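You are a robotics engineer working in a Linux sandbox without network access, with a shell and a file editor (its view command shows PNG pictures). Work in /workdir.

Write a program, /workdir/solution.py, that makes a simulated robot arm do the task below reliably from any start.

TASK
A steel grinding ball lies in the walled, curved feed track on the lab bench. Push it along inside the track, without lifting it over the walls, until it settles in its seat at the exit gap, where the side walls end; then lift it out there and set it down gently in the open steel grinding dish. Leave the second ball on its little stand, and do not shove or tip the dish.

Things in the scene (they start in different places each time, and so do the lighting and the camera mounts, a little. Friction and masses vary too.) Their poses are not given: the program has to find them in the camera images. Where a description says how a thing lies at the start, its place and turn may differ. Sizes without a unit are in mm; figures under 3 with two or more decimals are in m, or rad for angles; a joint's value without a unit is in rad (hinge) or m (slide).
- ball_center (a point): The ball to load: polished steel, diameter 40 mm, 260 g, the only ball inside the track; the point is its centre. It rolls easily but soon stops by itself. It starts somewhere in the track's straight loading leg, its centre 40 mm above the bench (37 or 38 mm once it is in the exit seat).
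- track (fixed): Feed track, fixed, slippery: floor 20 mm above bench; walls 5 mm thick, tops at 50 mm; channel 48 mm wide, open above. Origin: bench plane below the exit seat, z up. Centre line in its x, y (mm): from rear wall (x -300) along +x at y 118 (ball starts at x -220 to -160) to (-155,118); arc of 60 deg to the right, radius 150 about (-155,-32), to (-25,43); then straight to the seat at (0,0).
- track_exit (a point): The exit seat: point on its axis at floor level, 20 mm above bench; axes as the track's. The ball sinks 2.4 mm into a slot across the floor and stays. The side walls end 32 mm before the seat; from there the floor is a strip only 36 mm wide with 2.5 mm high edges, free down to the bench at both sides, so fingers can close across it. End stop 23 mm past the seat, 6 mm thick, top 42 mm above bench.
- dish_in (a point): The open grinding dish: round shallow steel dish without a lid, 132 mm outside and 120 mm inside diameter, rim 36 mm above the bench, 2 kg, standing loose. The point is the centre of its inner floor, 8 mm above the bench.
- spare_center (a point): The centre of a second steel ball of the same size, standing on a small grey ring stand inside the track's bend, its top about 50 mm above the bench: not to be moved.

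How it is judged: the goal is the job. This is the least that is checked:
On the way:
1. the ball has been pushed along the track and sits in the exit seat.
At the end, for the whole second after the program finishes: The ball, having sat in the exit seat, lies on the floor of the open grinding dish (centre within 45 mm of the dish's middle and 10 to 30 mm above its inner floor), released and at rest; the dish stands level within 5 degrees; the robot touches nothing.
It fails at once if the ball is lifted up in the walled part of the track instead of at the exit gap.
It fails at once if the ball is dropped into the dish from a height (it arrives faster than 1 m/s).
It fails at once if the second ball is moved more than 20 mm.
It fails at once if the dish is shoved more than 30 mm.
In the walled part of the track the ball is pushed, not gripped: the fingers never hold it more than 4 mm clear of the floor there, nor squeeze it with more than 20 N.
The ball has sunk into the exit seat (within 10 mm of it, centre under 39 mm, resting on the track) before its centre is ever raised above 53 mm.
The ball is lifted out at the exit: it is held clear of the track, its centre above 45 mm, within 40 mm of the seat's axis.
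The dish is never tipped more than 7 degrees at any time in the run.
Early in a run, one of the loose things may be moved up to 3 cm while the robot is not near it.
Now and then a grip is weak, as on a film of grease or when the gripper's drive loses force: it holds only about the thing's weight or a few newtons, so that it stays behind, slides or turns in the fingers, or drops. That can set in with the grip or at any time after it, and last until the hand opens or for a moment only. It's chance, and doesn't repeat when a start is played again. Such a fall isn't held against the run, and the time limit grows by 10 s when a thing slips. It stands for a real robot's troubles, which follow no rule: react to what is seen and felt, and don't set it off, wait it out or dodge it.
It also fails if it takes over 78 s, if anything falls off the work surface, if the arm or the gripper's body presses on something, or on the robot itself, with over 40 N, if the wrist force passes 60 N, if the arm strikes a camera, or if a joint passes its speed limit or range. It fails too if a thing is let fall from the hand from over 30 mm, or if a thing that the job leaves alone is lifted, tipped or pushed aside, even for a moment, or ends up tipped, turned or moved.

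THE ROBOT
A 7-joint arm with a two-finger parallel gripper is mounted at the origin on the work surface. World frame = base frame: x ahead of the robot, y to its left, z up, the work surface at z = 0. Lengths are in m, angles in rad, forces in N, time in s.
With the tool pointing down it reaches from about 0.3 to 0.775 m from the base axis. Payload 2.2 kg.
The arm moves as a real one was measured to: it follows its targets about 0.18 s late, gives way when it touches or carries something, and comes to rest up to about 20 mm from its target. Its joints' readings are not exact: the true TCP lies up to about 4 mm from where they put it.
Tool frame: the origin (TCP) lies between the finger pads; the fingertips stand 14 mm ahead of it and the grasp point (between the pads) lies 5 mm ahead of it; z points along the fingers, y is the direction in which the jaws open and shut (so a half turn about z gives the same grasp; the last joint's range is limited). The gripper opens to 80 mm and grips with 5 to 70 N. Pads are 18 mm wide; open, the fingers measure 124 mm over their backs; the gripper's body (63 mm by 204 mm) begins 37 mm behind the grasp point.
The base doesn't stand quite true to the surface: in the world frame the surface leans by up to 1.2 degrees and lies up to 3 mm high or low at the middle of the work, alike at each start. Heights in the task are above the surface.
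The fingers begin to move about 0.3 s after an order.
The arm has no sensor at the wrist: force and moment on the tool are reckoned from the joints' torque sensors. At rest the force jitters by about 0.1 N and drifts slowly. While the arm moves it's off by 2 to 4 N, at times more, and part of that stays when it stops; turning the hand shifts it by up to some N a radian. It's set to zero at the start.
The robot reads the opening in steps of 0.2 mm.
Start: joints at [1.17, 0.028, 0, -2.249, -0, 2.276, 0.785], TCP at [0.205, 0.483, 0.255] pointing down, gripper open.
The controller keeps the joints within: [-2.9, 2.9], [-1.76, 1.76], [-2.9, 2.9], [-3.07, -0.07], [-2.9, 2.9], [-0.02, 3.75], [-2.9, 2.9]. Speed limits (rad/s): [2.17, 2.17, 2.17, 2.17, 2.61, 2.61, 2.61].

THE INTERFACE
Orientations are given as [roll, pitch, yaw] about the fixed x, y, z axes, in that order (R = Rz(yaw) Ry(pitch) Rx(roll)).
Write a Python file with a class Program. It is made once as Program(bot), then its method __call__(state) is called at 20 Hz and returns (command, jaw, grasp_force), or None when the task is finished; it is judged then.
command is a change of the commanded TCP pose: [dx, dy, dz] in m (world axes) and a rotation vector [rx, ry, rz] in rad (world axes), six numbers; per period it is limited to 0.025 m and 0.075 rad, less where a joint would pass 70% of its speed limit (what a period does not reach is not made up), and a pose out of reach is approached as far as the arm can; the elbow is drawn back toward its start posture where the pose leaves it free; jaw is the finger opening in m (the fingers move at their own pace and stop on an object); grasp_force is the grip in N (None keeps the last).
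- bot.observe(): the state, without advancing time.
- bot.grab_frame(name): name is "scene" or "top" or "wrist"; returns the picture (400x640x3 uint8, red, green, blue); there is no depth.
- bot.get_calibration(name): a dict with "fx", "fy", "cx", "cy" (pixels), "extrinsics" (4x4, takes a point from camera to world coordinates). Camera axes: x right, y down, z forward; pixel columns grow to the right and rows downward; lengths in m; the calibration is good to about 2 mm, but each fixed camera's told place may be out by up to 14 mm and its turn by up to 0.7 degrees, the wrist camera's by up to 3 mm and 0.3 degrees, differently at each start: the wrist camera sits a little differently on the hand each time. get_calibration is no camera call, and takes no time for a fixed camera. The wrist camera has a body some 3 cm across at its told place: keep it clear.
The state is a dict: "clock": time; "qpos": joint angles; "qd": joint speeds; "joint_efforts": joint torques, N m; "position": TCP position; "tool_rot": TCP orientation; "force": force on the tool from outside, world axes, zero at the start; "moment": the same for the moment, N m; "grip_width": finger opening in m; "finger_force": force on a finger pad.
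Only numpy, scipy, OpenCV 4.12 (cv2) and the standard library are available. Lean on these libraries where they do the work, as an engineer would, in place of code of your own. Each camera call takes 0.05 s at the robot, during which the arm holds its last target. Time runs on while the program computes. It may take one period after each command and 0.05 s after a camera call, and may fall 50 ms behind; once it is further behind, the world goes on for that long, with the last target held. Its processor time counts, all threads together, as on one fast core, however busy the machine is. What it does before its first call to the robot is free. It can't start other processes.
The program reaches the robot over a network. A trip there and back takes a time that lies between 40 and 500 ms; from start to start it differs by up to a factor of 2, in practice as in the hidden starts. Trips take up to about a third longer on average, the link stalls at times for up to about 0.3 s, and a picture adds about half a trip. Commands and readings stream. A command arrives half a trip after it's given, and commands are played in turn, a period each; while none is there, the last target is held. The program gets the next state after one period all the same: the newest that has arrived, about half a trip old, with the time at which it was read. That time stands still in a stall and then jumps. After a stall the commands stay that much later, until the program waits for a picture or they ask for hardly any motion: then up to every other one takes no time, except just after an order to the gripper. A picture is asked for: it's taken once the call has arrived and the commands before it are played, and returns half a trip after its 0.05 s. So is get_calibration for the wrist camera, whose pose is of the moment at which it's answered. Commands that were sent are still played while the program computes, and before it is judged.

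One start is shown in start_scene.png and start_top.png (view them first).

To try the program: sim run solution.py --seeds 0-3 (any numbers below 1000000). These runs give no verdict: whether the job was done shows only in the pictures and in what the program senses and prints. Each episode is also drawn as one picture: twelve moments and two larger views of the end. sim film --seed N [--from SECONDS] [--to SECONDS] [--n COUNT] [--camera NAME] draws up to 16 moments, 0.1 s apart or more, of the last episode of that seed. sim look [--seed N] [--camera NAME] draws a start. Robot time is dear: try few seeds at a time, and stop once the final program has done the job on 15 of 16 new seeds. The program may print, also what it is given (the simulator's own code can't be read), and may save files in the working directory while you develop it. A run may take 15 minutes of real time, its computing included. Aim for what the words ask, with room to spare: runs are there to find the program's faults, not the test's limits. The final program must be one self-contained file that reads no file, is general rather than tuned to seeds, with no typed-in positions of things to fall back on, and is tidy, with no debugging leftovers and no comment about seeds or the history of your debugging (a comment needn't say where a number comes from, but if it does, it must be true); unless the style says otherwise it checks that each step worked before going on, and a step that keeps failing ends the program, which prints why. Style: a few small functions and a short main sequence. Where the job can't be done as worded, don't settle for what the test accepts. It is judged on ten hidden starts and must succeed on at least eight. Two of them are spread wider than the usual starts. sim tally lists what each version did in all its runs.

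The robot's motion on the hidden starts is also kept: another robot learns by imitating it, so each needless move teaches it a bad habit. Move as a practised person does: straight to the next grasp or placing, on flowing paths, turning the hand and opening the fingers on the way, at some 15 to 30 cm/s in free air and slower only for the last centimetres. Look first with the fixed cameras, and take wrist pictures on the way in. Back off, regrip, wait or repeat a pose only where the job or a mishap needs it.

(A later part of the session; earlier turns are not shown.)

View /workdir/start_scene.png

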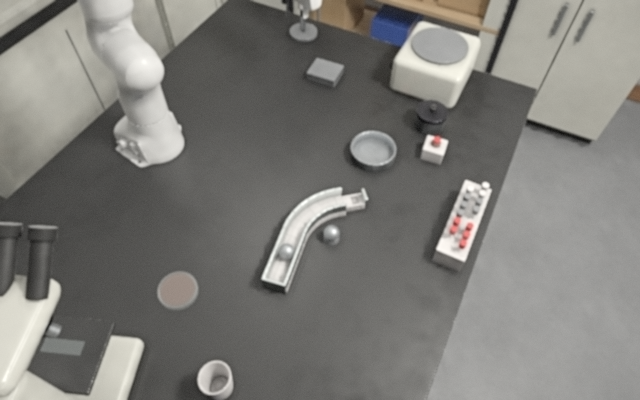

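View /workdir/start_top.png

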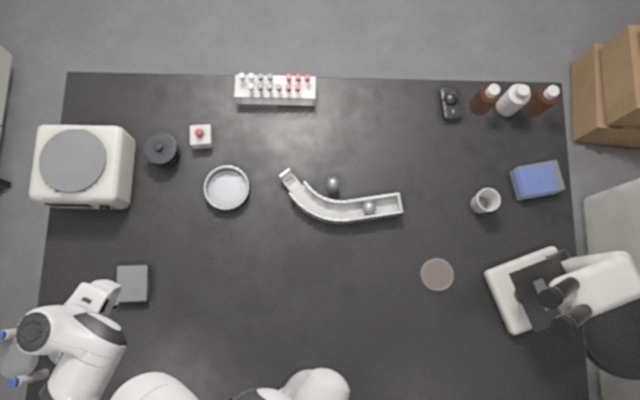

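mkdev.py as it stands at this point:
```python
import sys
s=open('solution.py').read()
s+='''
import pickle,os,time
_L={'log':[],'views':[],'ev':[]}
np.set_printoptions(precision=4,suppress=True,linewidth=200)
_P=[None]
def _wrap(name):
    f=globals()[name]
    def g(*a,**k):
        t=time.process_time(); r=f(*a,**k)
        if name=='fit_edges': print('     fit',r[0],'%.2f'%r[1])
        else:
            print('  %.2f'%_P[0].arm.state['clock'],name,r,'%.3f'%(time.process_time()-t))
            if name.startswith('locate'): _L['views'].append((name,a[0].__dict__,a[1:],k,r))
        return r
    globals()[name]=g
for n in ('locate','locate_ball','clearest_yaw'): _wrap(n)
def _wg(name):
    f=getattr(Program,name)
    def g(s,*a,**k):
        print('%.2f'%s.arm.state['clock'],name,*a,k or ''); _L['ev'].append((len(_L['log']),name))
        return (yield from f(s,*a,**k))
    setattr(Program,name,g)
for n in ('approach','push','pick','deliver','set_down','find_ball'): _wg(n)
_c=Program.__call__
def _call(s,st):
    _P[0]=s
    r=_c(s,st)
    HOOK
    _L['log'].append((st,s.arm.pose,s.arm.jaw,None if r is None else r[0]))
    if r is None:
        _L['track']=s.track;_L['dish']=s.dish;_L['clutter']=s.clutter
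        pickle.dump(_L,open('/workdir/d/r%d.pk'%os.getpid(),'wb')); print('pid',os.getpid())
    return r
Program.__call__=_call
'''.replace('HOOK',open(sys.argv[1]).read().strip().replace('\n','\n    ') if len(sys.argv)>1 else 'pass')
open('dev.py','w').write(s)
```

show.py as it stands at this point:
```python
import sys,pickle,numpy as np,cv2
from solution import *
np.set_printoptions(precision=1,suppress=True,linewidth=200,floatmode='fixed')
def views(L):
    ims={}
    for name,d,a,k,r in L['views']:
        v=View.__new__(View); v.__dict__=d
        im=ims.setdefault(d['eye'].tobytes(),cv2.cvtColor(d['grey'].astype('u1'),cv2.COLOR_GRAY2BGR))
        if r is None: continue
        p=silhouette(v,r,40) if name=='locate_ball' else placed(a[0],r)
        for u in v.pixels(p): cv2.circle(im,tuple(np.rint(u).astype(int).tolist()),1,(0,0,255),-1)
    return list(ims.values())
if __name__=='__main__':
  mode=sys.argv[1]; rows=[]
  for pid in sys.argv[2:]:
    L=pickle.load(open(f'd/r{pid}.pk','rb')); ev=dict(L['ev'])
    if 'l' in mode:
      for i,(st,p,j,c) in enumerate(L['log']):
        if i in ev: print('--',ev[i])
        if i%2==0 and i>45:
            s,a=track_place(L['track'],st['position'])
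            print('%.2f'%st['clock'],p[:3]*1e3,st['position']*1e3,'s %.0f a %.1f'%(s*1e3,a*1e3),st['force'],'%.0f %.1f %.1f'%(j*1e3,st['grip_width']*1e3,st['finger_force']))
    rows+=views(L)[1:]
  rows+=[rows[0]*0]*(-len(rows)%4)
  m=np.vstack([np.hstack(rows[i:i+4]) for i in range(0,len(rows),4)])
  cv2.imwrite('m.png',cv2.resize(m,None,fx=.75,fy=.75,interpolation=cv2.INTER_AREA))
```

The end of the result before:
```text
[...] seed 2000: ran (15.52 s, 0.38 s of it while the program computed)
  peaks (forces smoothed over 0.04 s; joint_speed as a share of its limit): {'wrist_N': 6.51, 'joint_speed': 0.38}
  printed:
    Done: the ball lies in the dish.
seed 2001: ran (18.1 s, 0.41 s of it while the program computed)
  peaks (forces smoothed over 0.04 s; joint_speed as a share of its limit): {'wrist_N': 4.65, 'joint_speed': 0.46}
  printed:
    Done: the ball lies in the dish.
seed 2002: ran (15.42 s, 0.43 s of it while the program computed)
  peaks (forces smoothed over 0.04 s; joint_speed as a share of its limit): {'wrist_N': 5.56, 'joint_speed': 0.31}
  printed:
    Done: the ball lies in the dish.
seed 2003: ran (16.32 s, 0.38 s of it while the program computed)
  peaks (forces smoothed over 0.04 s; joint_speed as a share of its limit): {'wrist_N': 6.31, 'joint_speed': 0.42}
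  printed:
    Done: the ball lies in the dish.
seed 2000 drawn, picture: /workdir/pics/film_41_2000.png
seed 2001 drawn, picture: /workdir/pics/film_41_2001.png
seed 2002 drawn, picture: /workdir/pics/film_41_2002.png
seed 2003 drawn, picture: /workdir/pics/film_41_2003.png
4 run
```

```bash
cd /workdir; sim run solution.py --seeds 2004-2009 | grep -v drawn; sim film --seed 2001 --from 3.5 --to 16.5 --n 16 --camera wrist
```

View /workdir/pics/film_41_2001.png

```text
seed 2004: ran (15.55 s, 0.37 s of it while the program computed)
  peaks (forces smoothed over 0.04 s; joint_speed as a share of its limit): {'wrist_N': 6.06, 'joint_speed': 0.37}
  printed:
    Done: the ball lies in the dish.
seed 2005: ran (16.44 s, 0.39 s of it while the program computed)
  peaks (forces smoothed over 0.04 s; joint_speed as a share of its limit): {'wrist_N': 5.52, 'joint_speed': 0.38}
  printed:
    Done: the ball lies in the dish.
seed 2006: ran (16.58 s, 0.41 s of it while the program computed)
  peaks (forces smoothed over 0.04 s; joint_speed as a share of its limit): {'wrist_N': 5.9, 'joint_speed': 0.34}
  printed:
    Done: the ball lies in the dish.
seed 2007: ran (16.17 s, 0.39 s of it while the program computed)
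  peaks (forces smoothed over 0.04 s; joint_speed as a share of its limit): {'wrist_N': 3.8, 'joint_speed': 0.43}
  printed:
    Done: the ball lies in the dish.
seed 2008: ran (15.87 s, 0.4 s of it while the program computed)
  peaks (forces smoothed over 0.04 s; joint_speed as a share of its limit): {'wrist_N': 6.84, 'joint_speed': 0.46}
  printed:
    Done: the ball lies in the dish.
seed 2009: ran (15.89 s, 0.38 s of it while the program computed)
  peaks (forces smoothed over 0.04 s; joint_speed as a share of its limit): {'wrist_N': 6.22, 'joint_speed': 0.41}
  printed:
    Done: the ball lies in the dish.
6 run
picture: /workdir/pics/part_2_2001.png
```

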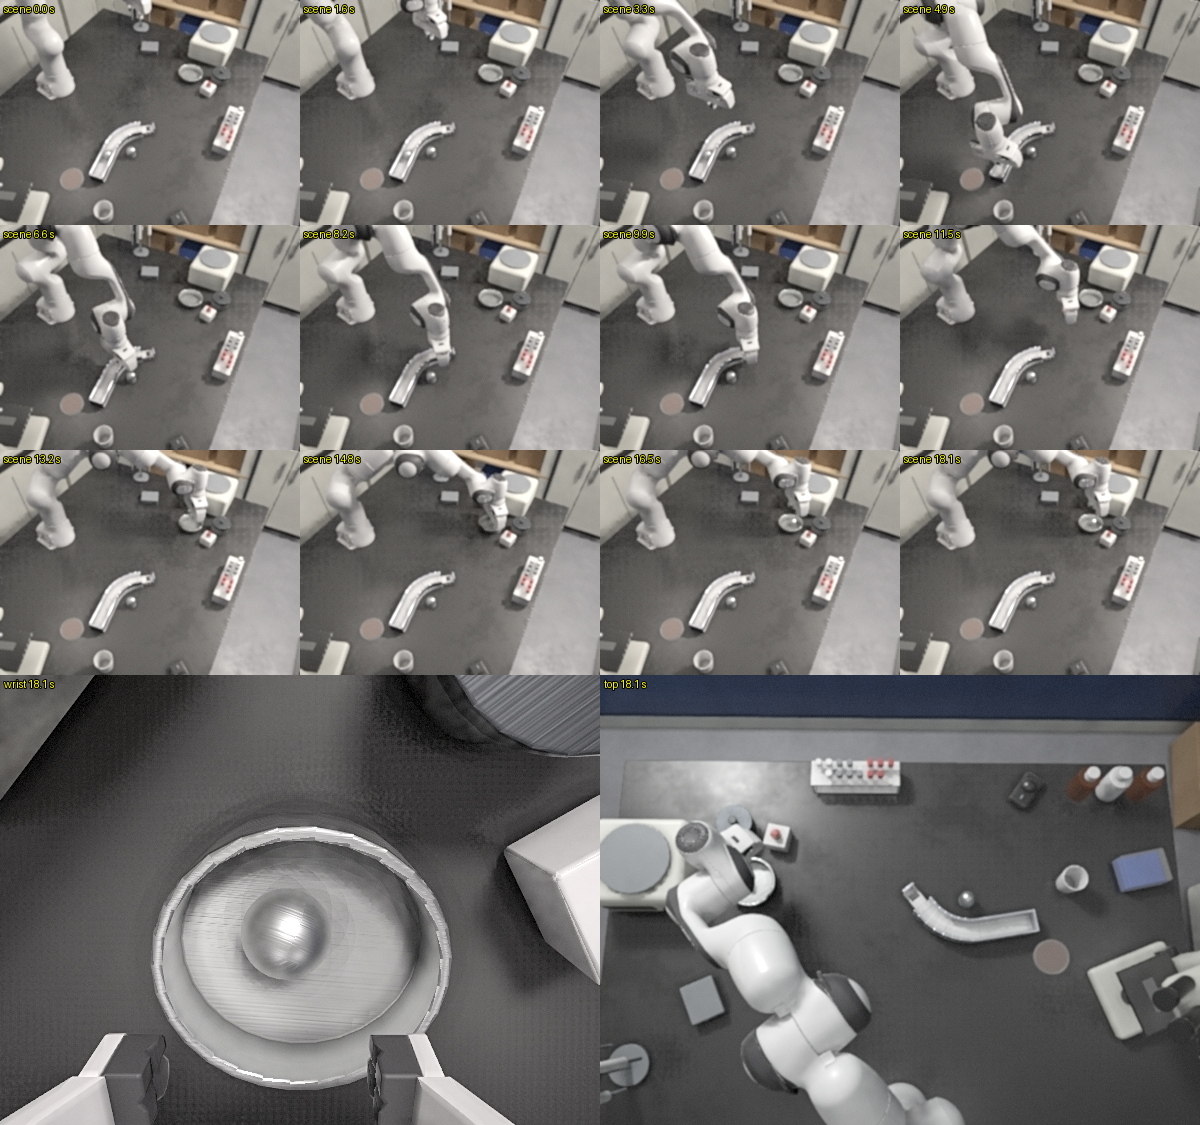

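View /workdir/pics/part_2_2001.png

```bash
cd /workdir; python3 mkdev.py; sim run dev.py --seeds 2001 > out.txt; sed -n '/deliver/,$p' out.txt; P=$(grep ' pid' out.txt | awk '{print $2}'); python3 show.py l $P | awk '$1>11.8'
```

View /workdir/m.png

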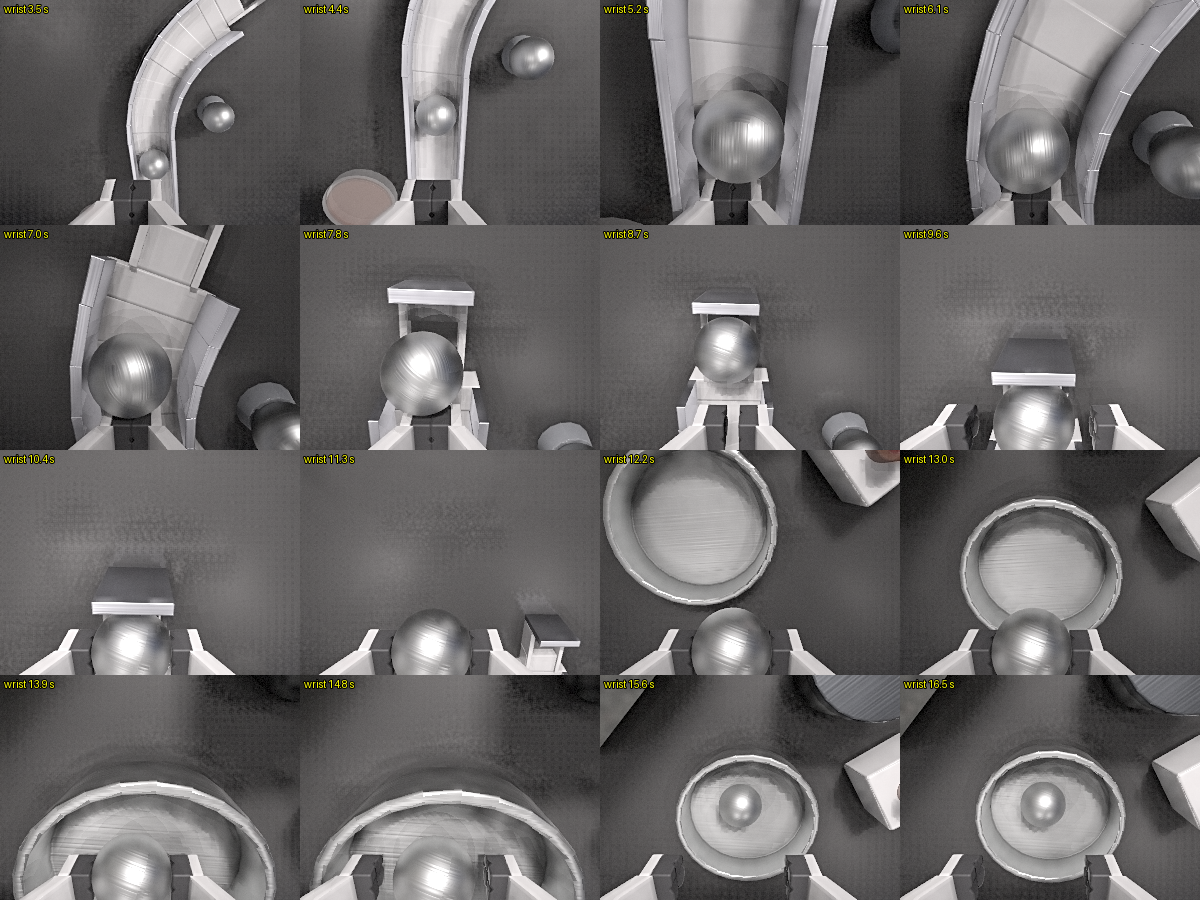

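```text
    10.12 deliver [ 0.5467 -0.0409  0.036 ] 
      10.12 clearest_yaw 0.5914037631051828 0.003
      12.72 locate [0.5913 0.4093 0.0009 0.024 ] 0.008
      12.72 clearest_yaw 0.7659366883046158 0.004
    12.72 set_down [0.5913 0.4093 0.0303 0.7659] 
    14.57 find_ball 
      16.08 locate [ 0.5862  0.3918  0.0006 -0.0111] 0.010
      16.08 locate_ball [0.5937 0.4088 0.0305] 0.048
      16.70 locate_ball [0.5933 0.4084 0.0298] 0.040
    Done: the ball lies in the dish.
    pid 11621
seed 2001 drawn, picture: /workdir/pics/film_48_2001.png
1 run
11.87 [578.6 329.1 117.7] [564.9 248.3 116.2] s 375 a 274.9 [ 2.7 -0.2 -1.2] 0 38.8 30.0
11.97 [581.0 352.1 117.4] [568.6 275.8 116.0] s 375 a 302.4 [ 3.2 -0.3 -0.8] 0 38.8 30.0
12.07 [582.9 370.2 117.2] [572.0 303.2 115.7] s 375 a 329.9 [ 4.7 -0.8 -1.7] 0 38.8 30.0
12.17 [584.4 383.6 117.0] [574.9 329.6 115.1] s 375 a 356.3 [ 3.8 -0.5 -1.6] 0 38.8 30.0
12.27 [585.2 391.3 116.9] [577.0 352.8 114.5] s 375 a 379.5 [ 3.3 -0.0 -1.8] 0 38.8 30.0
12.78 [586.7 395.8 108.7] [584.4 393.4 113.2] s 375 a 420.4 [ 3.0  0.5 -3.0] 0 38.8 30.0
12.88 [588.9 402.3  95.4] [584.6 393.5 113.4] s 375 a 420.5 [ 3.0  0.1 -2.8] 0 38.8 30.0
12.97 [590.7 407.6  80.9] [585.2 392.9 112.0] s 375 a 420.0 [ 3.1  0.1 -1.1] 0 38.8 30.0
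13.07 [591.3 409.3  68.7] [586.9 393.3 105.5] s 375 a 420.5 [ 4.4 -0.4 -0.9] 0 38.8 30.0
13.18 [591.3 409.3  59.3] [589.4 396.6  93.0] s 375 a 423.9 [ 4.4 -1.0 -0.9] 0 38.8 30.0
13.28 [591.3 409.3  52.0] [590.9 401.0  77.0] s 375 a 428.3 [ 4.3 -0.4 -1.3] 0 38.8 30.0
13.38 [591.3 409.3  46.5] [591.1 403.9  62.3] s 375 a 431.2 [ 4.4 -1.0 -1.1] 0 38.8 30.0
13.47 [591.3 409.3  42.2] [591.1 405.4  51.7] s 375 a 432.8 [ 4.3 -0.1 -2.3] 0 38.8 30.0
13.57 [591.3 409.3  38.7] [591.5 406.5  45.6] s 375 a 433.8 [ 4.7 -0.2 -1.0] 0 38.8 30.0
13.68 [591.3 409.3  35.2] [592.2 407.1  42.4] s 375 a 434.6 [ 3.6  0.3 -0.5] 0 38.8 30.0
13.78 [591.3 409.3  31.7] [592.9 407.6  40.4] s 375 a 435.0 [ 2.9  0.2 -0.2] 0 38.8 30.0
13.88 [591.3 409.3  28.2] [593.3 407.8  38.4] s 375 a 435.3 [ 3.5  0.0 -0.3] 0 38.8 30.0
13.97 [591.3 409.3  24.7] [593.3 408.0  35.6] s 375 a 435.5 [ 3.4 -0.3 -1.3] 0 38.8 30.0
14.07 [591.3 409.3  24.3] [594.0 408.8  35.2] s 375 a 436.3 [ 2.9 -0.9  1.2] 56 38.8 30.0
14.18 [591.3 409.3  24.3] [594.3 409.2  35.0] s 375 a 436.8 [ 2.0 -1.2  3.3] 56 38.8 30.0
14.28 [591.3 409.3  24.3] [594.5 409.5  35.1] s 375 a 437.0 [ 2.2 -1.3  2.2] 56 38.8 30.0
14.38 [591.3 409.3  24.3] [594.5 409.5  35.1] s 375 a 437.1 [ 2.1 -1.3  2.2] 56 38.8 30.0
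14.47 [591.3 409.3  24.3] [594.5 409.5  35.1] s 375 a 437.1 [ 2.5 -0.8  1.8] 56 39.7 2.2
14.57 [591.3 409.3  25.8] [594.2 409.7  34.3] s 375 a 437.3 [ 2.9 -0.4  0.8] 56 47.4 0.0
14.68 [591.5 409.3  33.3] [593.6 410.0  32.9] s 375 a 437.5 [3.0 0.5 1.0] 56 54.7 0.0
14.78 [592.0 409.4  46.8] [593.3 410.2  32.1] s 375 a 437.7 [2.7 0.7 1.0] 56 55.8 0.0
14.88 [592.6 409.5  66.3] [593.9 410.7  33.1] s 375 a 438.3 [ 2.5  0.7 -0.3] 56 56.1 0.0
14.97 [593.2 409.6  86.8] [594.8 411.4  37.4] s 375 a 439.0 [ 2.7  1.3 -1.4] 56 56.1 0.0
15.07 [593.7 409.6 102.4] [596.5 412.1  49.7] s 375 a 439.8 [ 3.1  0.5 -1.9] 56 56.1 0.0
15.18 [594.0 409.7 113.2] [598.7 412.8  70.5] s 375 a 440.7 [ 4.3  1.4 -1.3] 56 56.1 0.0
15.28 [594.2 409.7 118.4] [600.5 413.4  94.1] s 375 a 441.5 [ 5.1  1.5 -1.0] 56 56.1 0.0
15.38 [594.2 409.7 118.4] [601.5 413.8 113.2] s 375 a 441.9 [4.8 1.8 0.9] 56 56.1 0.0
15.47 [594.2 409.7 118.4] [601.5 413.6 124.0] s 375 a 441.7 [3.9 1.4 0.5] 56 56.1 0.0
15.57 [594.2 409.7 118.4] [600.4 412.8 126.0] s 375 a 440.8 [4.0 1.7 0.5] 56 56.1 0.0
15.68 [594.2 409.7 118.4] [598.3 411.3 123.1] s 375 a 439.2 [4.7 2.2 1.4] 56 56.1 0.0
15.78 [594.2 409.7 118.4] [596.6 410.3 120.4] s 375 a 438.1 [4.8 2.3 1.8] 56 56.1 0.0
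15.88 [594.2 409.7 118.4] [595.9 410.5 119.0] s 375 a 438.2 [4.8 2.0 1.5] 56 56.1 0.0
16.19 [594.2 409.7 118.4] [594.8 411.4 117.8] s 375 a 439.0 [4.9 1.7 1.4] 56 56.1 0.0
16.29 [594.2 409.7 118.4] [594.9 411.3 117.8] s 375 a 438.9 [4.9 1.9 1.4] 56 56.1 0.0
16.39 [594.2 409.7 118.4] [594.9 411.3 117.8] s 375 a 438.9 [4.8 2.0 1.5] 56 56.1 0.0
16.49 [594.2 409.7 118.4] [594.9 411.2 117.8] s 375 a 438.8 [5.0 2.0 1.6] 56 56.1 0.0
```

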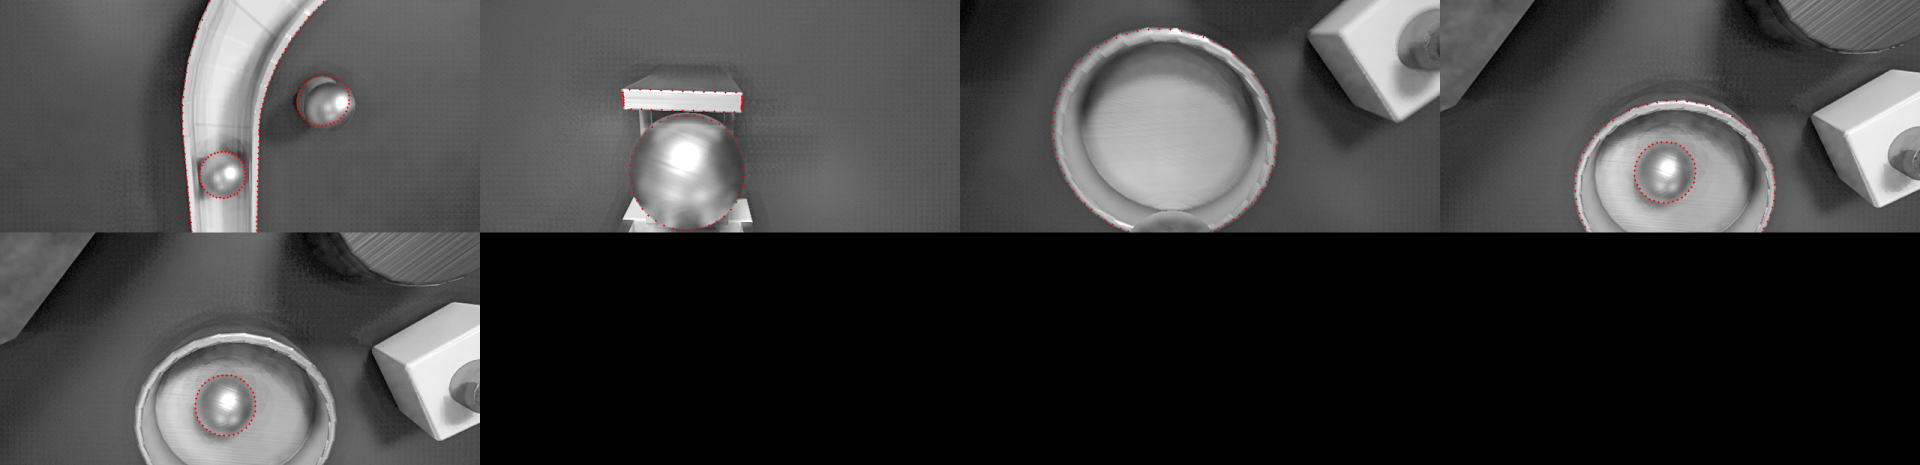

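```bash
cd /workdir && cat solution.py
```

```text
"""Push a steel ball along its feed track into the exit seat, then set it in the dish.

The top camera gives the layout and the wrist camera refines it on the way in; both
match the edges of the known shapes. Motions are generators that yield one command
a period. A hand pose is (x, y, z, yaw) of the TCP, with the fingers pointing down.
"""
from collections import deque

import cv2
import numpy as np
from scipy.interpolate import BSpline
from scipy.ndimage import map_coordinates
from scipy.optimize import least_squares
from scipy.spatial import cKDTree
from scipy.spatial.transform import Rotation

cv2.setNumThreads(1)

# Things. Heights are above the bench; s runs along the track from its rear wall.
BALL_R, SEATED_Z, SPARE_Z = 0.020, 0.0376, 0.030
LEG, ARC_R, ARC = 0.145, 0.150, np.radians(60)
BEND_CENTRE = np.array([-0.155, -0.032, 0])
SEAT_S = LEG + ARC_R * ARC + 0.050
TRACK_FLOOR, WALL_TOP, STOP_TOP = 0.020, 0.050, 0.042
DISH_R, DISH_RIM, DISH_FLOOR = 0.066, 0.036, 0.008
ON_TRACK = 0.018  # a ball this near the centre line lies on the track's floor
SHADOW = 0.05  # edges this near the track or the dish are taken for its shadow

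# Hand.
TIP, GRASP, PAD_HALF = 0.014, 0.005, 0.009
OPEN, RELEASE, GRIP_FORCE = 0.062, 0.056, 30.0
FINGER_ROW = 310  # the fingers hide the wrist picture below this row

# Arm: links as (a, d, twist in quarter turns); the angle each joint lets its target
# run ahead before it overcomes friction; the time by which it trails the quickest joints.
LINKS = [(0, 0.333, 0), (0, 0, -1), (0, 0.316, 1), (0.0825, 0, 1),
         (-0.0825, 0.384, -1), (0, 0, 1), (0.088, 0, 1)]
JOINT_SLACK = np.array([4.0, 5.0, 3.5, 7.5, 7.0, 9.0, 15.0]) / 1000
JOINT_LAG = np.array([0, 0.065, 0, 0.055, 0, 0.07, 0])
REACH, ARM_R = (0.30, 0.775), 0.12
ELBOW_RETURN = 0.7  # rate at which the controller draws the third joint back to zero

# Motion: speeds, and heights of the TCP.
DT, FAST, LOWER, PUSH, SLOW, ACCEL = 0.05, 0.28, 0.16, 0.12, 0.035, 0.6
YAW_ARM = 0.2  # metres of path that one radian of turn counts for
PUSH_Z, CLEAR_Z, CARRY_Z, LOOK_Z, SEARCH_Z = 0.049, 0.076, 0.12, 0.165, 0.30
PUSH_END = SEAT_S - BALL_R - PAD_HALF + 0.001
BUMP_FORCE = 14.0
MAX_STEPS = 7


class Failure(Exception):
    """A step did not work; the message says why."""


# ---------------------------------------------------------------- shapes
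# An outline is rows of (point, inward normal); a frame is (x, y, z, yaw).

def unit(vectors):
    return vectors / np.linalg.norm(vectors, axis=-1, keepdims=True)


def apart(a, b):
    """Distance seen from above."""
    return np.linalg.norm(a[..., :2] - b[..., :2], axis=-1)


def heading(angle):
    return np.stack([np.cos(angle), np.sin(angle), 0 * angle], -1)


def up(height):
    return np.array([0, 0, height, 0.0])


def turned(points, yaw):
    c, s = np.cos(yaw), np.sin(yaw)
    return points @ np.array([[c, s, 0], [-s, c, 0], [0, 0, 1]])


def placed(points, frame):
    return turned(points[..., :3], frame[3]) + frame[:3]


def centre_line(s, side=0.0, z=0.0):
    """Points and headings in the track's frame, `side` to the left of its middle."""
    turn = np.clip((s - LEG) / ARC_R, 0, ARC)
    run, r = s - LEG - ARC_R * turn, ARC_R + side
    cos, sin = np.cos(turn), np.sin(turn)
    return np.stack([r * sin + run * cos, r * cos - run * sin, z + 0 * s], -1) + BEND_CENTRE, -turn


def side_edges(start, end, half_width, z, step=0.005):
    rows = []
    for sign in (-1, 1):
        points, angle = centre_line(np.arange(start, end, step), sign * half_width, z)
        rows.append(np.hstack([points, heading(angle - sign * np.pi / 2)]))
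    return np.vstack(rows)


def end_edge(s, half_width, z, facing):
    points, angle = centre_line(np.full(11, s), np.linspace(-half_width, half_width, 11), z)
    return np.hstack([points, facing * heading(angle)])


def ring(radius, z):
    out = heading(np.linspace(0, 2 * np.pi, 72, endpoint=False))
    return np.hstack([radius * out + [0, 0, z], -out])


def rectangle(x0, x1, half_y, step=0.005):
    return np.mgrid[x0:x1 + 1e-6:step, -half_y:half_y + 1e-6:step, 0:1].reshape(3, -1).T


TRACK = np.vstack([side_edges(0, SEAT_S - 0.033, 0.029, WALL_TOP),
                   side_edges(SEAT_S - 0.025, SEAT_S + 0.022, 0.018, 0.0225),
                   end_edge(-0.005, 0.025, WALL_TOP, 1),
                   end_edge(SEAT_S + 0.029, 0.015, STOP_TOP, -1)])
CHANNEL = side_edges(0.003, SEAT_S - 0.033, 0.024, WALL_TOP)
END_STOP = np.vstack([end_edge(SEAT_S + 0.029, 0.016, STOP_TOP, -1),
                      end_edge(SEAT_S + 0.023, 0.016, STOP_TOP, 1),
                      side_edges(SEAT_S + 0.024, SEAT_S + 0.028, 0.018, STOP_TOP, 0.0005)])
DISH = ring(DISH_R, DISH_RIM)
DISH_AREA = np.vstack([ring(radius, 0) for radius in np.arange(DISH_R, 0.02, -0.006)])
HAND_BODY = np.vstack([rectangle(-0.034, 0.034, 0.102, 0.017), rectangle(0.045, 0.096, 0.017, 0.017)])
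OPEN_FINGERS = np.vstack([rectangle(-0.01, 0.01, 0.01) + [0, side, 0] for side in (-0.036, 0.036)])


def track_pose(track, s, z):
    """Hand pose over the track's middle at `s`, facing the exit."""
    point, angle = centre_line(np.asarray(s, float), z=z)
    return np.concatenate([placed(point, track), angle[..., None] + track[3]], -1)


def track_place(track, points):
    """The s of the nearest point of the centre line, and the distance from it."""
    s = np.arange(0, SEAT_S + 0.023, 0.0005)
    distance, index = cKDTree(track_pose(track, s, 0)[:, :2]).query(points[..., :2])
    return s[index], distance


def push_line(track, ball_s):
    """Hand poses from behind the ball to the seat; near the rear wall they keep above it."""
    behind = ball_s - BALL_R - PAD_HALF
    s = np.linspace(max(behind - 0.016, np.clip(behind, 0, 0.012)), PUSH_END, 24)
    return track_pose(track, s, np.interp(s, [0.016, 0.036], [WALL_TOP + TIP + 0.003, PUSH_Z]))


def channel_places(track, start, end):
    """Places the ball's centre may have along a stretch of the track."""
    s, side = np.mgrid[start:end:0.0015, -0.0075:0.008:0.0015].reshape(2, -1)
    return placed(centre_line(s, side, TRACK_FLOOR + BALL_R - 0.002)[0], track)


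def bend_places(track):
    """Places the spare ball's centre may have."""
    radius, angle = np.mgrid[0.02:ARC_R - 0.045:0.003, -0.4:ARC + 0.2:0.03].reshape(2, -1)
    return placed(BEND_CENTRE + radius[:, None] * heading(np.pi / 2 - angle) + [0, 0, SPARE_Z], track)


def clearest_yaw(centre, yaw, *parts):
    """The yaw nearest `yaw` that keeps each (footprint, obstacles, margin, weight) clear."""
    options = yaw + np.radians(np.arange(-90, 91, 5))
    options = options[abs(options - np.arctan2(centre[1], centre[0]) - 0.785) < 2.5]  # last joint's range
    cost = 0.15 * abs(options - yaw)
    for footprint, obstacles, margin, weight in parts:
        points = np.array([turned(footprint, option)[:, :2] + centre[:2] for option in options])
        gaps = cKDTree(obstacles[:, :2]).query(points, distance_upper_bound=margin)[0].min(1)
        cost += weight * np.maximum(1 - gaps / margin, 0)
    return options[cost.argmin()]


# ---------------------------------------------------------------- vision

class View:
    """A picture with its camera; rows from `last_row` down are not used."""

    def __init__(self, image, lens, pose, last_row=None):
        self.grey = cv2.cvtColor(image[:last_row], cv2.COLOR_RGB2GRAY).astype(np.float32)
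        self.eye, self.focal = pose[:3, 3], lens["fx"]
        matrix = [[lens["fx"], 0, lens["cx"]], [0, lens["fy"], lens["cy"]], [0, 0, 1]]
        self.projection = matrix @ np.linalg.inv(pose)[:3]

    def pixels(self, points):
        h = points @ self.projection[:, :3].T + self.projection[:, 3]
        return h[..., :2] / h[..., 2:]

    def sees(self, uv):
        return ((uv > 3) & (uv < np.array(self.grey.shape[::-1]) - 4)).all(-1)

    def onto(self, points, z):
        """Where the lines of sight through `points` meet the plane at height `z`."""
        rays = points - self.eye
        return self.eye + rays * (z - self.eye[2]) / rays[..., 2:]

    def plan_edges(self, corner, size, z, cell):
        """Edge field of a square of the plane at height `z`, drawn from above."""
        to_image = self.projection @ [[cell, 0, corner[0]], [0, cell, corner[1]], [0, 0, z], [0, 0, 1]]
        plan, seen = (cv2.warpPerspective(image, to_image, (int(size / cell),) * 2,
                                          flags=cv2.INTER_LINEAR | cv2.WARP_INVERSE_MAP)
                      for image in (self.grey, np.ones_like(self.grey)))
        return edge_field(plan, 0.8, 5) * (cv2.erode(seen, np.ones((7, 7)))[..., None] > 0.99)


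def edge_field(grey, blur, half_strength):
    """Image gradient, scaled so that faint and strong edges count nearly alike."""
    grey = cv2.GaussianBlur(grey, (0, 0), blur)
    dx, dy = cv2.Sobel(grey, -1, 1, 0, scale=1 / 8), cv2.Sobel(grey, -1, 0, 1, scale=1 / 8)
    strength = cv2.magnitude(dx, dy) + half_strength
    return cv2.merge([dx / strength, dy / strength])


def sample(image, uv):
    return cv2.remap(image, uv.astype(np.float32), None, cv2.INTER_LINEAR)


def search(view, outline, near, reach, turns, cell):
    """The frame within `reach` of `near` whose outline best encloses something bright."""
    middle = outline[:, :3].mean(0) * [1, 1, 0]
    centre, z = placed(middle, near), near[2] + np.median(outline[:, 2])
    half = int(apart(outline, middle).max() / cell) + 2
    field = view.plan_edges(centre[:2] - reach - half * cell, 2 * (reach + half * cell), z, cell)
    found = []
    for yaw in near[3] + np.radians(turns):
        frame = np.r_[centre - turned(middle, yaw), yaw]
        cells = (view.onto(placed(outline, frame), z) - centre)[:, :2] / cell
        column, row = (np.rint(cells).astype(int) + half).clip(0, 2 * half).T
        template = np.zeros((2 * half + 1, 2 * half + 1, 2), np.float32)
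        np.add.at(template, (row, column), turned(outline[:, 3:], yaw)[:, :2])
        _, score, _, at = cv2.minMaxLoc(cv2.matchTemplate(field, template, cv2.TM_CCORR))
        found.append((score, frame + np.r_[cell * np.array(at) - reach, 0, 0]))
    return max(found, key=lambda f: f[0])[1]


def nearest_edges(view, edges, frame, reach, outer):
    """The edge within `reach` pixels across each model point: where, its normal, whether found."""
    uv = view.pixels(placed(edges, frame))
    inward = unit(view.pixels(placed(edges[:, :3] + 1e-4 * edges[:, 3:], frame)) - uv)
    offsets = np.arange(-reach, reach + 0.1, 0.25)
    lines, step = uv[:, None] + offsets[:, None] * inward[:, None], 0.7 * inward[:, None]
    grey = cv2.GaussianBlur(view.grey, (0, 0), 0.8)
    rise = sample(grey, lines + step) - sample(grey, lines - step)
    strength = abs(rise) * np.where(outer[:, None] & (rise < 0), 0.3, 1)  # mostly brighter inside
    each, peak = np.arange(len(uv)), (strength * np.exp(-0.5 * (offsets / reach) ** 2)).argmax(1)
    found = view.sees(uv) & (strength[each, peak] > 3) & (abs(offsets[peak]) < reach)
    return lines[each, peak][found], inward[found], found


def refine(view, outline, inner, start, reaches, z_spread):
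    """Draw the edges onto those of the picture; returns the share that fits, and the frame."""
    edges, spread = np.vstack([outline, inner]), np.array([0.01, 0.01, z_spread, 0.02])
    frame, outer = start, np.arange(len(edges)) < len(outline)
    for reach in reaches:
        hits, inward, found = nearest_edges(view, edges, frame, round(reach), outer)
        if len(hits) < 12:
            return 0.0, frame

        def misfit(x):
            gaps = np.sum((view.pixels(placed(edges[found], x)) - hits) * inward, 1)
            return np.r_[gaps, (x - start) / spread]

        frame = least_squares(misfit, frame, loss="soft_l1", f_scale=0.7, x_scale=spread, max_nfev=6).x
    fitting = np.sum((abs(misfit(frame)[:-4]) < 1.5) & outer[found])
    return fitting / max(view.sees(view.pixels(placed(outline, frame))).sum(), 1), frame


def locate(view, outline, near, reach, turns=(0,), cell=0.002, z_spread=0.005, inner=TRACK[:0]):
    """Frame of an outline within `reach` of `near`, or None; `inner` edges sharpen the fit."""
    pixels, fits = cell * view.focal / (view.eye[2] - near[2] - outline[0, 2]), []
    for height in (0, z_spread, -z_spread):
        start = search(view, outline, near + up(height), reach, turns, cell)
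        fits.append(refine(view, outline, inner, start, (1.5 * pixels + 2, pixels + 1.5, 3), z_spread))
        if fits[-1][0] > 0.93:
            break
    share, frame = max(fits, key=lambda f: f[0])
    return frame if share > 0.4 else None


def silhouette(view, centres, count):
    """Points of the outline that balls at `centres` show the camera."""
    ray = (centres - view.eye)[..., None, :]
    squeeze = (BALL_R / np.linalg.norm(ray, axis=-1, keepdims=True)) ** 2
    first = unit(np.cross(ray, [1, 0, 0]))
    angle = np.linspace(0, 2 * np.pi, count, endpoint=False)[:, None]
    out = np.cos(angle) * first + np.sin(angle) * np.cross(unit(ray), first)
    return view.eye + ray * (1 - squeeze) + BALL_R * np.sqrt(1 - squeeze) * out


def roundness(view, field, centres, count, strict=False):
    """How well the picture's edges follow the outline of a ball at each of `centres`."""
    scores = []
    for chunk in np.array_split(centres, len(centres) // 4000 + 1):
        uv = view.pixels(silhouette(view, chunk, count))
        out, edge = unit(uv - uv.mean(1, keepdims=True)), sample(field, uv)
        across = abs(edge[..., 0] * out[..., 0] + edge[..., 1] * out[..., 1])
        along = abs(edge[..., 0] * out[..., 1] - edge[..., 1] * out[..., 0])
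        agree = np.maximum(across - 1.5 * along, -0.2) if strict else across - along
        seen = view.sees(uv)
        scores.append(np.sum(agree * seen, 1) / np.maximum(seen.sum(1), 0.8 * count))
    return np.concatenate(scores)


def locate_ball(view, places, least=0.3):
    """Centre of the roundest thing of a ball's size near one of `places`, or None.

    `least` is the roundness it must have, for all places or for each.
    """
    pixel = (view.eye[2] - np.median(places[:, 2])) / view.focal
    detail = view.grey - cv2.GaussianBlur(view.grey, (0, 0), 12)  # glare is round, but has none
    patch, uv = (round(1.4 * BALL_R / pixel),) * 2, view.pixels(places)
    variance = cv2.blur(detail ** 2, patch) - cv2.blur(detail, patch) ** 2
    keep = view.sees(uv) & (map_coordinates(variance, uv.T[::-1], order=0) > 4 ** 2)
    places, least = places[keep], np.broadcast_to(least, len(keep))[keep]
    if not len(places):
        return None
    blur = max(1, 0.0005 / pixel)
    soft, sharp = edge_field(view.grey, blur, 1), edge_field(view.grey, 0.8, 1)
    scores, found = roundness(view, edge_field(detail, blur, 2), places, 32), []
    for _ in range(5):  # shadows and highlights are round too, so the best few get a closer look
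        index = scores.argmax()
        centre = place = places[index]
        scores[apart(places, centre) < 0.003] = -1
        for field, aside, deeper in (soft, 0.002, 0.006), (sharp, 0.0008, 0.003), (sharp, 0.0004, 0.0015):
< truncated lines 324-467 >
...at height `z` or higher."""
        return self.pose + up(max(z - self.pose[2], 0))

    def within(self, distance):
        return np.linalg.norm(self.state["position"] - self.pose[:3]) < distance

    def still(self):
        """Whether the TCP has all but stopped."""
        velocity = jacobian(self.state["qpos"], self.state["position"])[:3] @ self.state["qd"]
        return np.linalg.norm(velocity) < 0.012

    def bumped(self):
        return np.linalg.norm(self.state["force"]) > BUMP_FORCE

    def empty(self):
        return abs(self.state["grip_width"] - 2 * BALL_R) > 0.008


# ---------------------------------------------------------------- the job

class Program:
    def __init__(self, bot):
        self.bot, self.arm = bot, Arm(bot)
        self.first_view = self.track = self.channel = self.dish = self.spare = self.clutter = None
        self.job = self.run()

    def __call__(self, state):
        self.arm.state = state
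        try:
            return next(self.job, None)
        except Failure as reason:
            print(f"Stopped: {reason}.")
            return None

    def run(self):
        """Do whichever step the ball's place calls for, until it lies in the dish."""
        self.survey()
        ball = yield from self.approach()
        has_sat = False
        for _ in range(MAX_STEPS):
            has_sat |= self.seated(ball)
            if self.on_track(ball) and not self.seated(ball):
                ball = yield from self.push(ball)
            elif not has_sat:
                raise Failure("the ball left the track before it sat in the seat")
            else:
                delivered = (yield from self.pick(ball)) and (yield from self.deliver(ball))
                ball = yield from self.find_ball()
                if self.in_dish(ball):
                    if not delivered or apart(ball, self.dish) > 0.015:
                        yield from self.await_rest(ball)
                    print("Done: the ball lies in the dish.")
                    return
        raise Failure(f"the ball is not in the dish after {MAX_STEPS} pushes and grasps")

    def on_track(self, points):
        return track_place(self.track, points)[1] < ON_TRACK

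    def seated(self, ball):
        return self.on_track(ball) and abs(track_place(self.track, ball)[0] - SEAT_S) < 0.006

    def in_dish(self, points):
        return apart(points, self.dish) < DISH_R - 0.01

    def lodged(self, ball):
        return self.in_dish(ball) or self.seated(ball)

    def top_view(self):
        lens = self.bot.get_calibration("top")
        return View(self.bot.grab_frame("top"), lens, np.array(lens["extrinsics"]))

    def survey(self):
        """Find the track, the dish and the clutter around them in the top picture."""
        view = self.first_view = self.top_view()
        ahead, reach = np.array([0.5, 0, 0, 0]), 0.55  # the arm's working area
        self.track = locate(view, TRACK, ahead, reach, np.arange(0, 360, 6), cell=0.006, z_spread=1e-5)
        self.dish = locate(view, DISH, ahead, reach, cell=0.003, z_spread=1e-5)
        if self.track is None or self.dish is None:
            raise Failure("the top picture does not show both the track and the dish")
        self.track[3] = (self.track[3] + np.pi) % (2 * np.pi) - np.pi
        corner, cell = ahead[:2] - 0.7, 0.004
        edges = np.linalg.norm(view.plan_edges(corner, 1.4, 0, cell), axis=2)
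        points = np.argwhere(edges.T > 0.55) * cell + corner
        self.clutter = points[(track_place(self.track, points)[1] > 0.029 + SHADOW)
                              & (apart(points, self.dish) > DISH_R + SHADOW)]

    def approach(self):
        """Fly in over the loading leg, shutting the fingers; refine the layout and find the ball."""
        arm = self.arm
        arm.jaw = 0.0
        route = track_pose(self.track, 0.17, LOOK_Z + 0.05), track_pose(self.track, 0.10, LOOK_Z)
        yield from arm.move(*route, end=0.06)
        for _ in range(3):
            view = arm.look()
            seen = locate(view, TRACK, self.track, 0.04, (-3, 0, 3), inner=CHANNEL)
            ball = None if seen is None else locate_ball(view, channel_places(seen, BALL_R, LEG + 0.06))
            if ball is not None:
                break
            yield from arm.move(arm.pose + up(0.03))
        else:
            raise Failure("the wrist camera does not find the track with the ball in its loading leg")
        spare = locate_ball(view, bend_places(seen))
        self.spare = bend_places(seen) if spare is None else spare[None]
        # The top camera knows the track's turn better than the joints know the hand's.
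        twist, hand = self.track[3] - seen[3], arm.state["position"]
        arm.mount[:3] = turned(arm.mount[:3].T, -twist).T
        shift = np.r_[hand + turned(seen[:3] - hand, twist) - self.track[:3], 0]
        self.track, self.dish, self.clutter = self.track + shift, self.dish + shift, self.clutter + shift[:2]
        self.channel = self.track.copy()  # for pushing; `track` is later matched to the exit
        return hand + turned(ball - hand, twist)

    def push(self, ball):
        """Dip the shut fingers in behind the ball and push it into the seat; returns where it then is."""
        arm = self.arm
        arm.jaw = 0.0
        line = push_line(self.channel, track_place(self.channel, ball)[0])
        entry = line[0] + up(self.channel[2] + CLEAR_Z - line[0, 2])
        yield from arm.move(entry + up(0.035), entry, end=0.09)
        if not (yield from arm.hold(lambda: arm.state["grip_width"] < 0.004, 1.5)):
            raise Failure("the fingers do not shut")
        route = (2 * line[0] + entry) / 3, line
        for beyond in (0.003, 0.006, 0.009):
            if not (yield from arm.move(*route, top=PUSH, creep=0, stop=arm.bumped)):
                break
            yield from arm.hold(lambda: arm.within(0.004) or (arm.within(0.008) and arm.still()), 0.8)
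            view = arm.look()
            by_stop = locate(view, END_STOP, self.track, 0.014, cell=0.001)
            if by_stop is not None:
                self.track[:3] = by_stop[:3]
            ball = locate_ball(view, channel_places(self.track, SEAT_S - 0.03, SEAT_S + 0.008))
            if ball is None:
                break
            ball = view.onto(ball, self.track[2] + SEATED_Z)
            if self.seated(ball):  # it may still be rolling the last millimetres to the seat's middle
                return ball if by_stop is None else self.track[:3] + [0, 0, SEATED_Z]
            route = [track_pose(self.track, PUSH_END + beyond, PUSH_Z)]
        return (yield from self.find_ball())

    def grasp_yaw(self, ball):
        """Jaws across the track; elsewhere wherever the fingers and the hand have room."""
        if self.on_track(ball):
            return track_pose(self.track, track_place(self.track, ball)[0], 0)[3]
        low = np.vstack([placed(TRACK, self.track)[:, :2], placed(DISH_AREA, self.dish)[:, :2], self.clutter])
        return clearest_yaw(ball, self.arm.pose[3], (HAND_BODY, self.clutter, 0.02, 1),
                            (OPEN_FINGERS, low, 0.015, 5), (OPEN_FINGERS, self.spare, BALL_R + 0.02, 10))

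    def pick(self, ball):
        """Open the fingers on the way, come down over the ball and grip it; False if that fails."""
        arm = self.arm
        seated = self.seated(ball)  # there the heights are known best
        grip = np.r_[ball, self.grasp_yaw(ball)] + up(GRASP - (0.002 if seated else 0))
        over = grip + up(self.track[2] + CLEAR_Z - grip[2])
        if arm.pose[2] < over[2] - 0.01:  # the fingers must leave the channel before they spread
            yield from arm.move(arm.above(over[2] - 0.02), end=0.09)
            arm.jaw = OPEN
            yield from arm.move(arm.above(over[2] + 0.003), over + up(0.005), over - up(0.005), top=0.09, end=0.06)
            yield from arm.hold(lambda: arm.state["grip_width"] > 0.005, 1.0)
        else:
            arm.jaw = OPEN
            yield from arm.hold(lambda: arm.state["grip_width"] > 0.02, 1.0)
            yield from arm.move(over + up(0.02), over, top=LOWER, end=0.06)
        if not (yield from arm.move(grip, creep=0 if seated else 0.035, stop=arm.bumped)):
            return False
        if not (yield from arm.hold(lambda: arm.within(0.005), 1.5)):
            return False
        arm.jaw = 0.0
        yield from arm.hold(lambda: arm.state["finger_force"] > GRIP_FORCE / 2, 1.2)
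        if arm.empty():
            arm.jaw = OPEN
            yield from arm.hold(lambda: arm.state["grip_width"] > OPEN - 0.005, 1.2)
            return False
        return True

    def deliver(self, ball):
        """Lift the ball from where it was gripped and set it in the dish; False if it slips out."""
        arm = self.arm
        hang = arm.state["position"][2] - ball[2]
        yaw = clearest_yaw(self.dish, arm.pose[3], (HAND_BODY, self.clutter, 0.03, 1))
        over = np.r_[self.dish[:3], yaw] + up(CARRY_Z)
        lift = arm.above(over[2] + 0.005)
        if self.seated(ball):  # lean away from the end stop
            lift[:3] -= 0.01 * heading(lift[3])
        nearly = over + 0.3 * (lift - over) * [1, 1, 1, 0]
        if not (yield from arm.move((arm.pose + lift) / 2, lift, nearly, over, end=0.05, stop=arm.empty)):
            arm.jaw = OPEN
            return False
        dish = self.see_dish(arm.look())
        if dish is None:
            dish = self.see_dish((yield from self.look_from(over + up(0.04))))
        if dish is None:
            raise Failure("the wrist camera does not find the dish")
        floor = np.r_[dish[:2], (dish[2] + self.dish[2]) / 2 + DISH_FLOOR]  # both heights are rough
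        yaw = clearest_yaw(self.dish, yaw, (HAND_BODY, self.clutter, 0.012, 1))
        return (yield from self.set_down(np.r_[floor, yaw] + up(BALL_R + hang)))

    def see_dish(self, view):
        """The dish's frame if it shows in `view`; its place on the bench is kept."""
        dish = locate(view, DISH, self.dish, 0.05)
        if dish is not None:
            self.dish[:2] = dish[:2]
        return dish

    def set_down(self, touch):
        """Lower the ball until the floor, expected at `touch`, holds the hand back; then let go."""
        arm = self.arm
        route = touch + up(0.055), touch + up(0.025), touch - up(0.006)
        for _ in range(4):
            yield from arm.move(*route, top=LOWER, creep=0.018, stop=lambda: arm.bumped() or arm.empty())
            if arm.empty():
                arm.jaw = RELEASE
                return False
            yield from arm.hold(arm.still, 0.6, trim=(1, 1, 0))
            if arm.state["position"][2] > arm.pose[2] + 0.004:
                break
            route = [arm.pose - up(0.005)]
        else:
            raise Failure("the ball does not touch the dish's floor")
        if arm.state["position"][2] > touch[2] + 0.022:
            raise Failure("the hand is blocked above the dish's floor")
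        arm.jaw = RELEASE
        if not (yield from arm.hold(lambda: arm.state["grip_width"] > RELEASE - 0.012, 1.5, trim=(0, 0, 0))):
            raise Failure("the fingers do not open")
        return True

    def look_from(self, pose):
        """Go to `pose`, arching over the clutter if it is far, and take a wrist picture at rest."""
        arm, radius = self.arm, np.hypot(*pose[:2])
        pose = np.r_[pose[:2] * np.clip(radius, *REACH) / radius, pose[2:]]
        arch = [np.r_[end[:2], SEARCH_Z, end[3]] for end in (arm.pose, pose)]
        yield from arm.move(*(arch if apart(pose, arm.pose) > 0.15 else []), pose)
        yield from arm.hold(lambda: arm.within(0.01) and arm.still(), 0.6)
        return arm.look()

    def resting_height(self, points):
        """Height of the centre of a ball that lies at `points`."""
        heights = DISH_FLOOR + BALL_R, SEATED_Z
        return self.track[2] + np.select([self.in_dish(points), self.on_track(points)], heights, BALL_R)

    def spot_ball(self, view, centre, reach, step):
        """The ball wherever it lies around `centre`, but not the spare one; or None."""
        places = rectangle(-reach, reach, reach, step) + [centre[0], centre[1], 0]
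        places = places[cKDTree(self.spare[:, :2]).query(places[:, :2])[0] > 0.035]
        places[:, 2] = self.resting_height(places)
        on_bench = places[:, 2] < self.track[2] + BALL_R + 0.001  # it shows only faintly there
        ball = locate_ball(view, places, np.where(on_bench, 0.32, 0.4))
        return None if ball is None else view.onto(ball, self.resting_height(ball))

    def follow_ball(self, ball):
        """Look from low over where the ball is thought to be, until it is seen at rest; or None."""
        for _ in range(3):
            yaw = self.grasp_yaw(ball)  # the camera sits ahead of the fingers: bring it over the ball
            view = yield from self.look_from(np.r_[(ball - 0.05 * heading(yaw))[:2], self.track[2] + CARRY_Z, yaw])
            self.see_dish(view)
            ball, expected = self.spot_ball(view, ball, 0.08, 0.002), ball
            if ball is None or self.lodged(ball) or apart(ball, expected) < 0.012:
                return ball
        return None

    def glimpse_from_top(self):
        skeleton = np.vstack([[0, 0, 0], joint_axes(self.arm.state["qpos"])[1], self.arm.state["position"]])
        return new_glint(self.top_view(), self.first_view, skeleton, self.track[2] + 2 * BALL_R)

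    def find_ball(self):
        """Rise and look for the ball below the hand; failing that, from high over the likely places."""
        here = np.r_[self.arm.state["position"][:2], self.track[2] + CARRY_Z, self.arm.pose[3]]
        view = yield from self.look_from(here)
        self.see_dish(view)
        ball = self.spot_ball(view, here, 0.08, 0.002)
        if ball is not None and not self.lodged(ball):
            ball = yield from self.follow_ball(ball)
        for place in here, track_pose(self.track, LEG - 0.04, 0), self.dish, here:
            if ball is not None:
                break
            view = yield from self.look_from(np.r_[place[:2], SEARCH_Z, here[3]])
            self.see_dish(view)
            for glimpse in self.glimpse_from_top(), self.spot_ball(view, place, 0.33, 0.003):
                if ball is None and glimpse is not None:
                    ball = yield from self.follow_ball(glimpse)
        if ball is None:
            raise Failure("the ball is lost")
        return ball

    def await_rest(self, ball):
        """Watch a ball that fell or rolled in the dish until it has stopped."""
        for _ in range(15):
            yield from self.arm.hold(lambda: False, 0.4, trim=(0, 0, 0))
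            ball, before = self.spot_ball(self.arm.look(), self.dish, DISH_R, 0.002), ball
            if ball is not None and before is not None and apart(ball, before) < 0.001:
                return
        raise Failure("the ball is not seen at rest in the dish")
```

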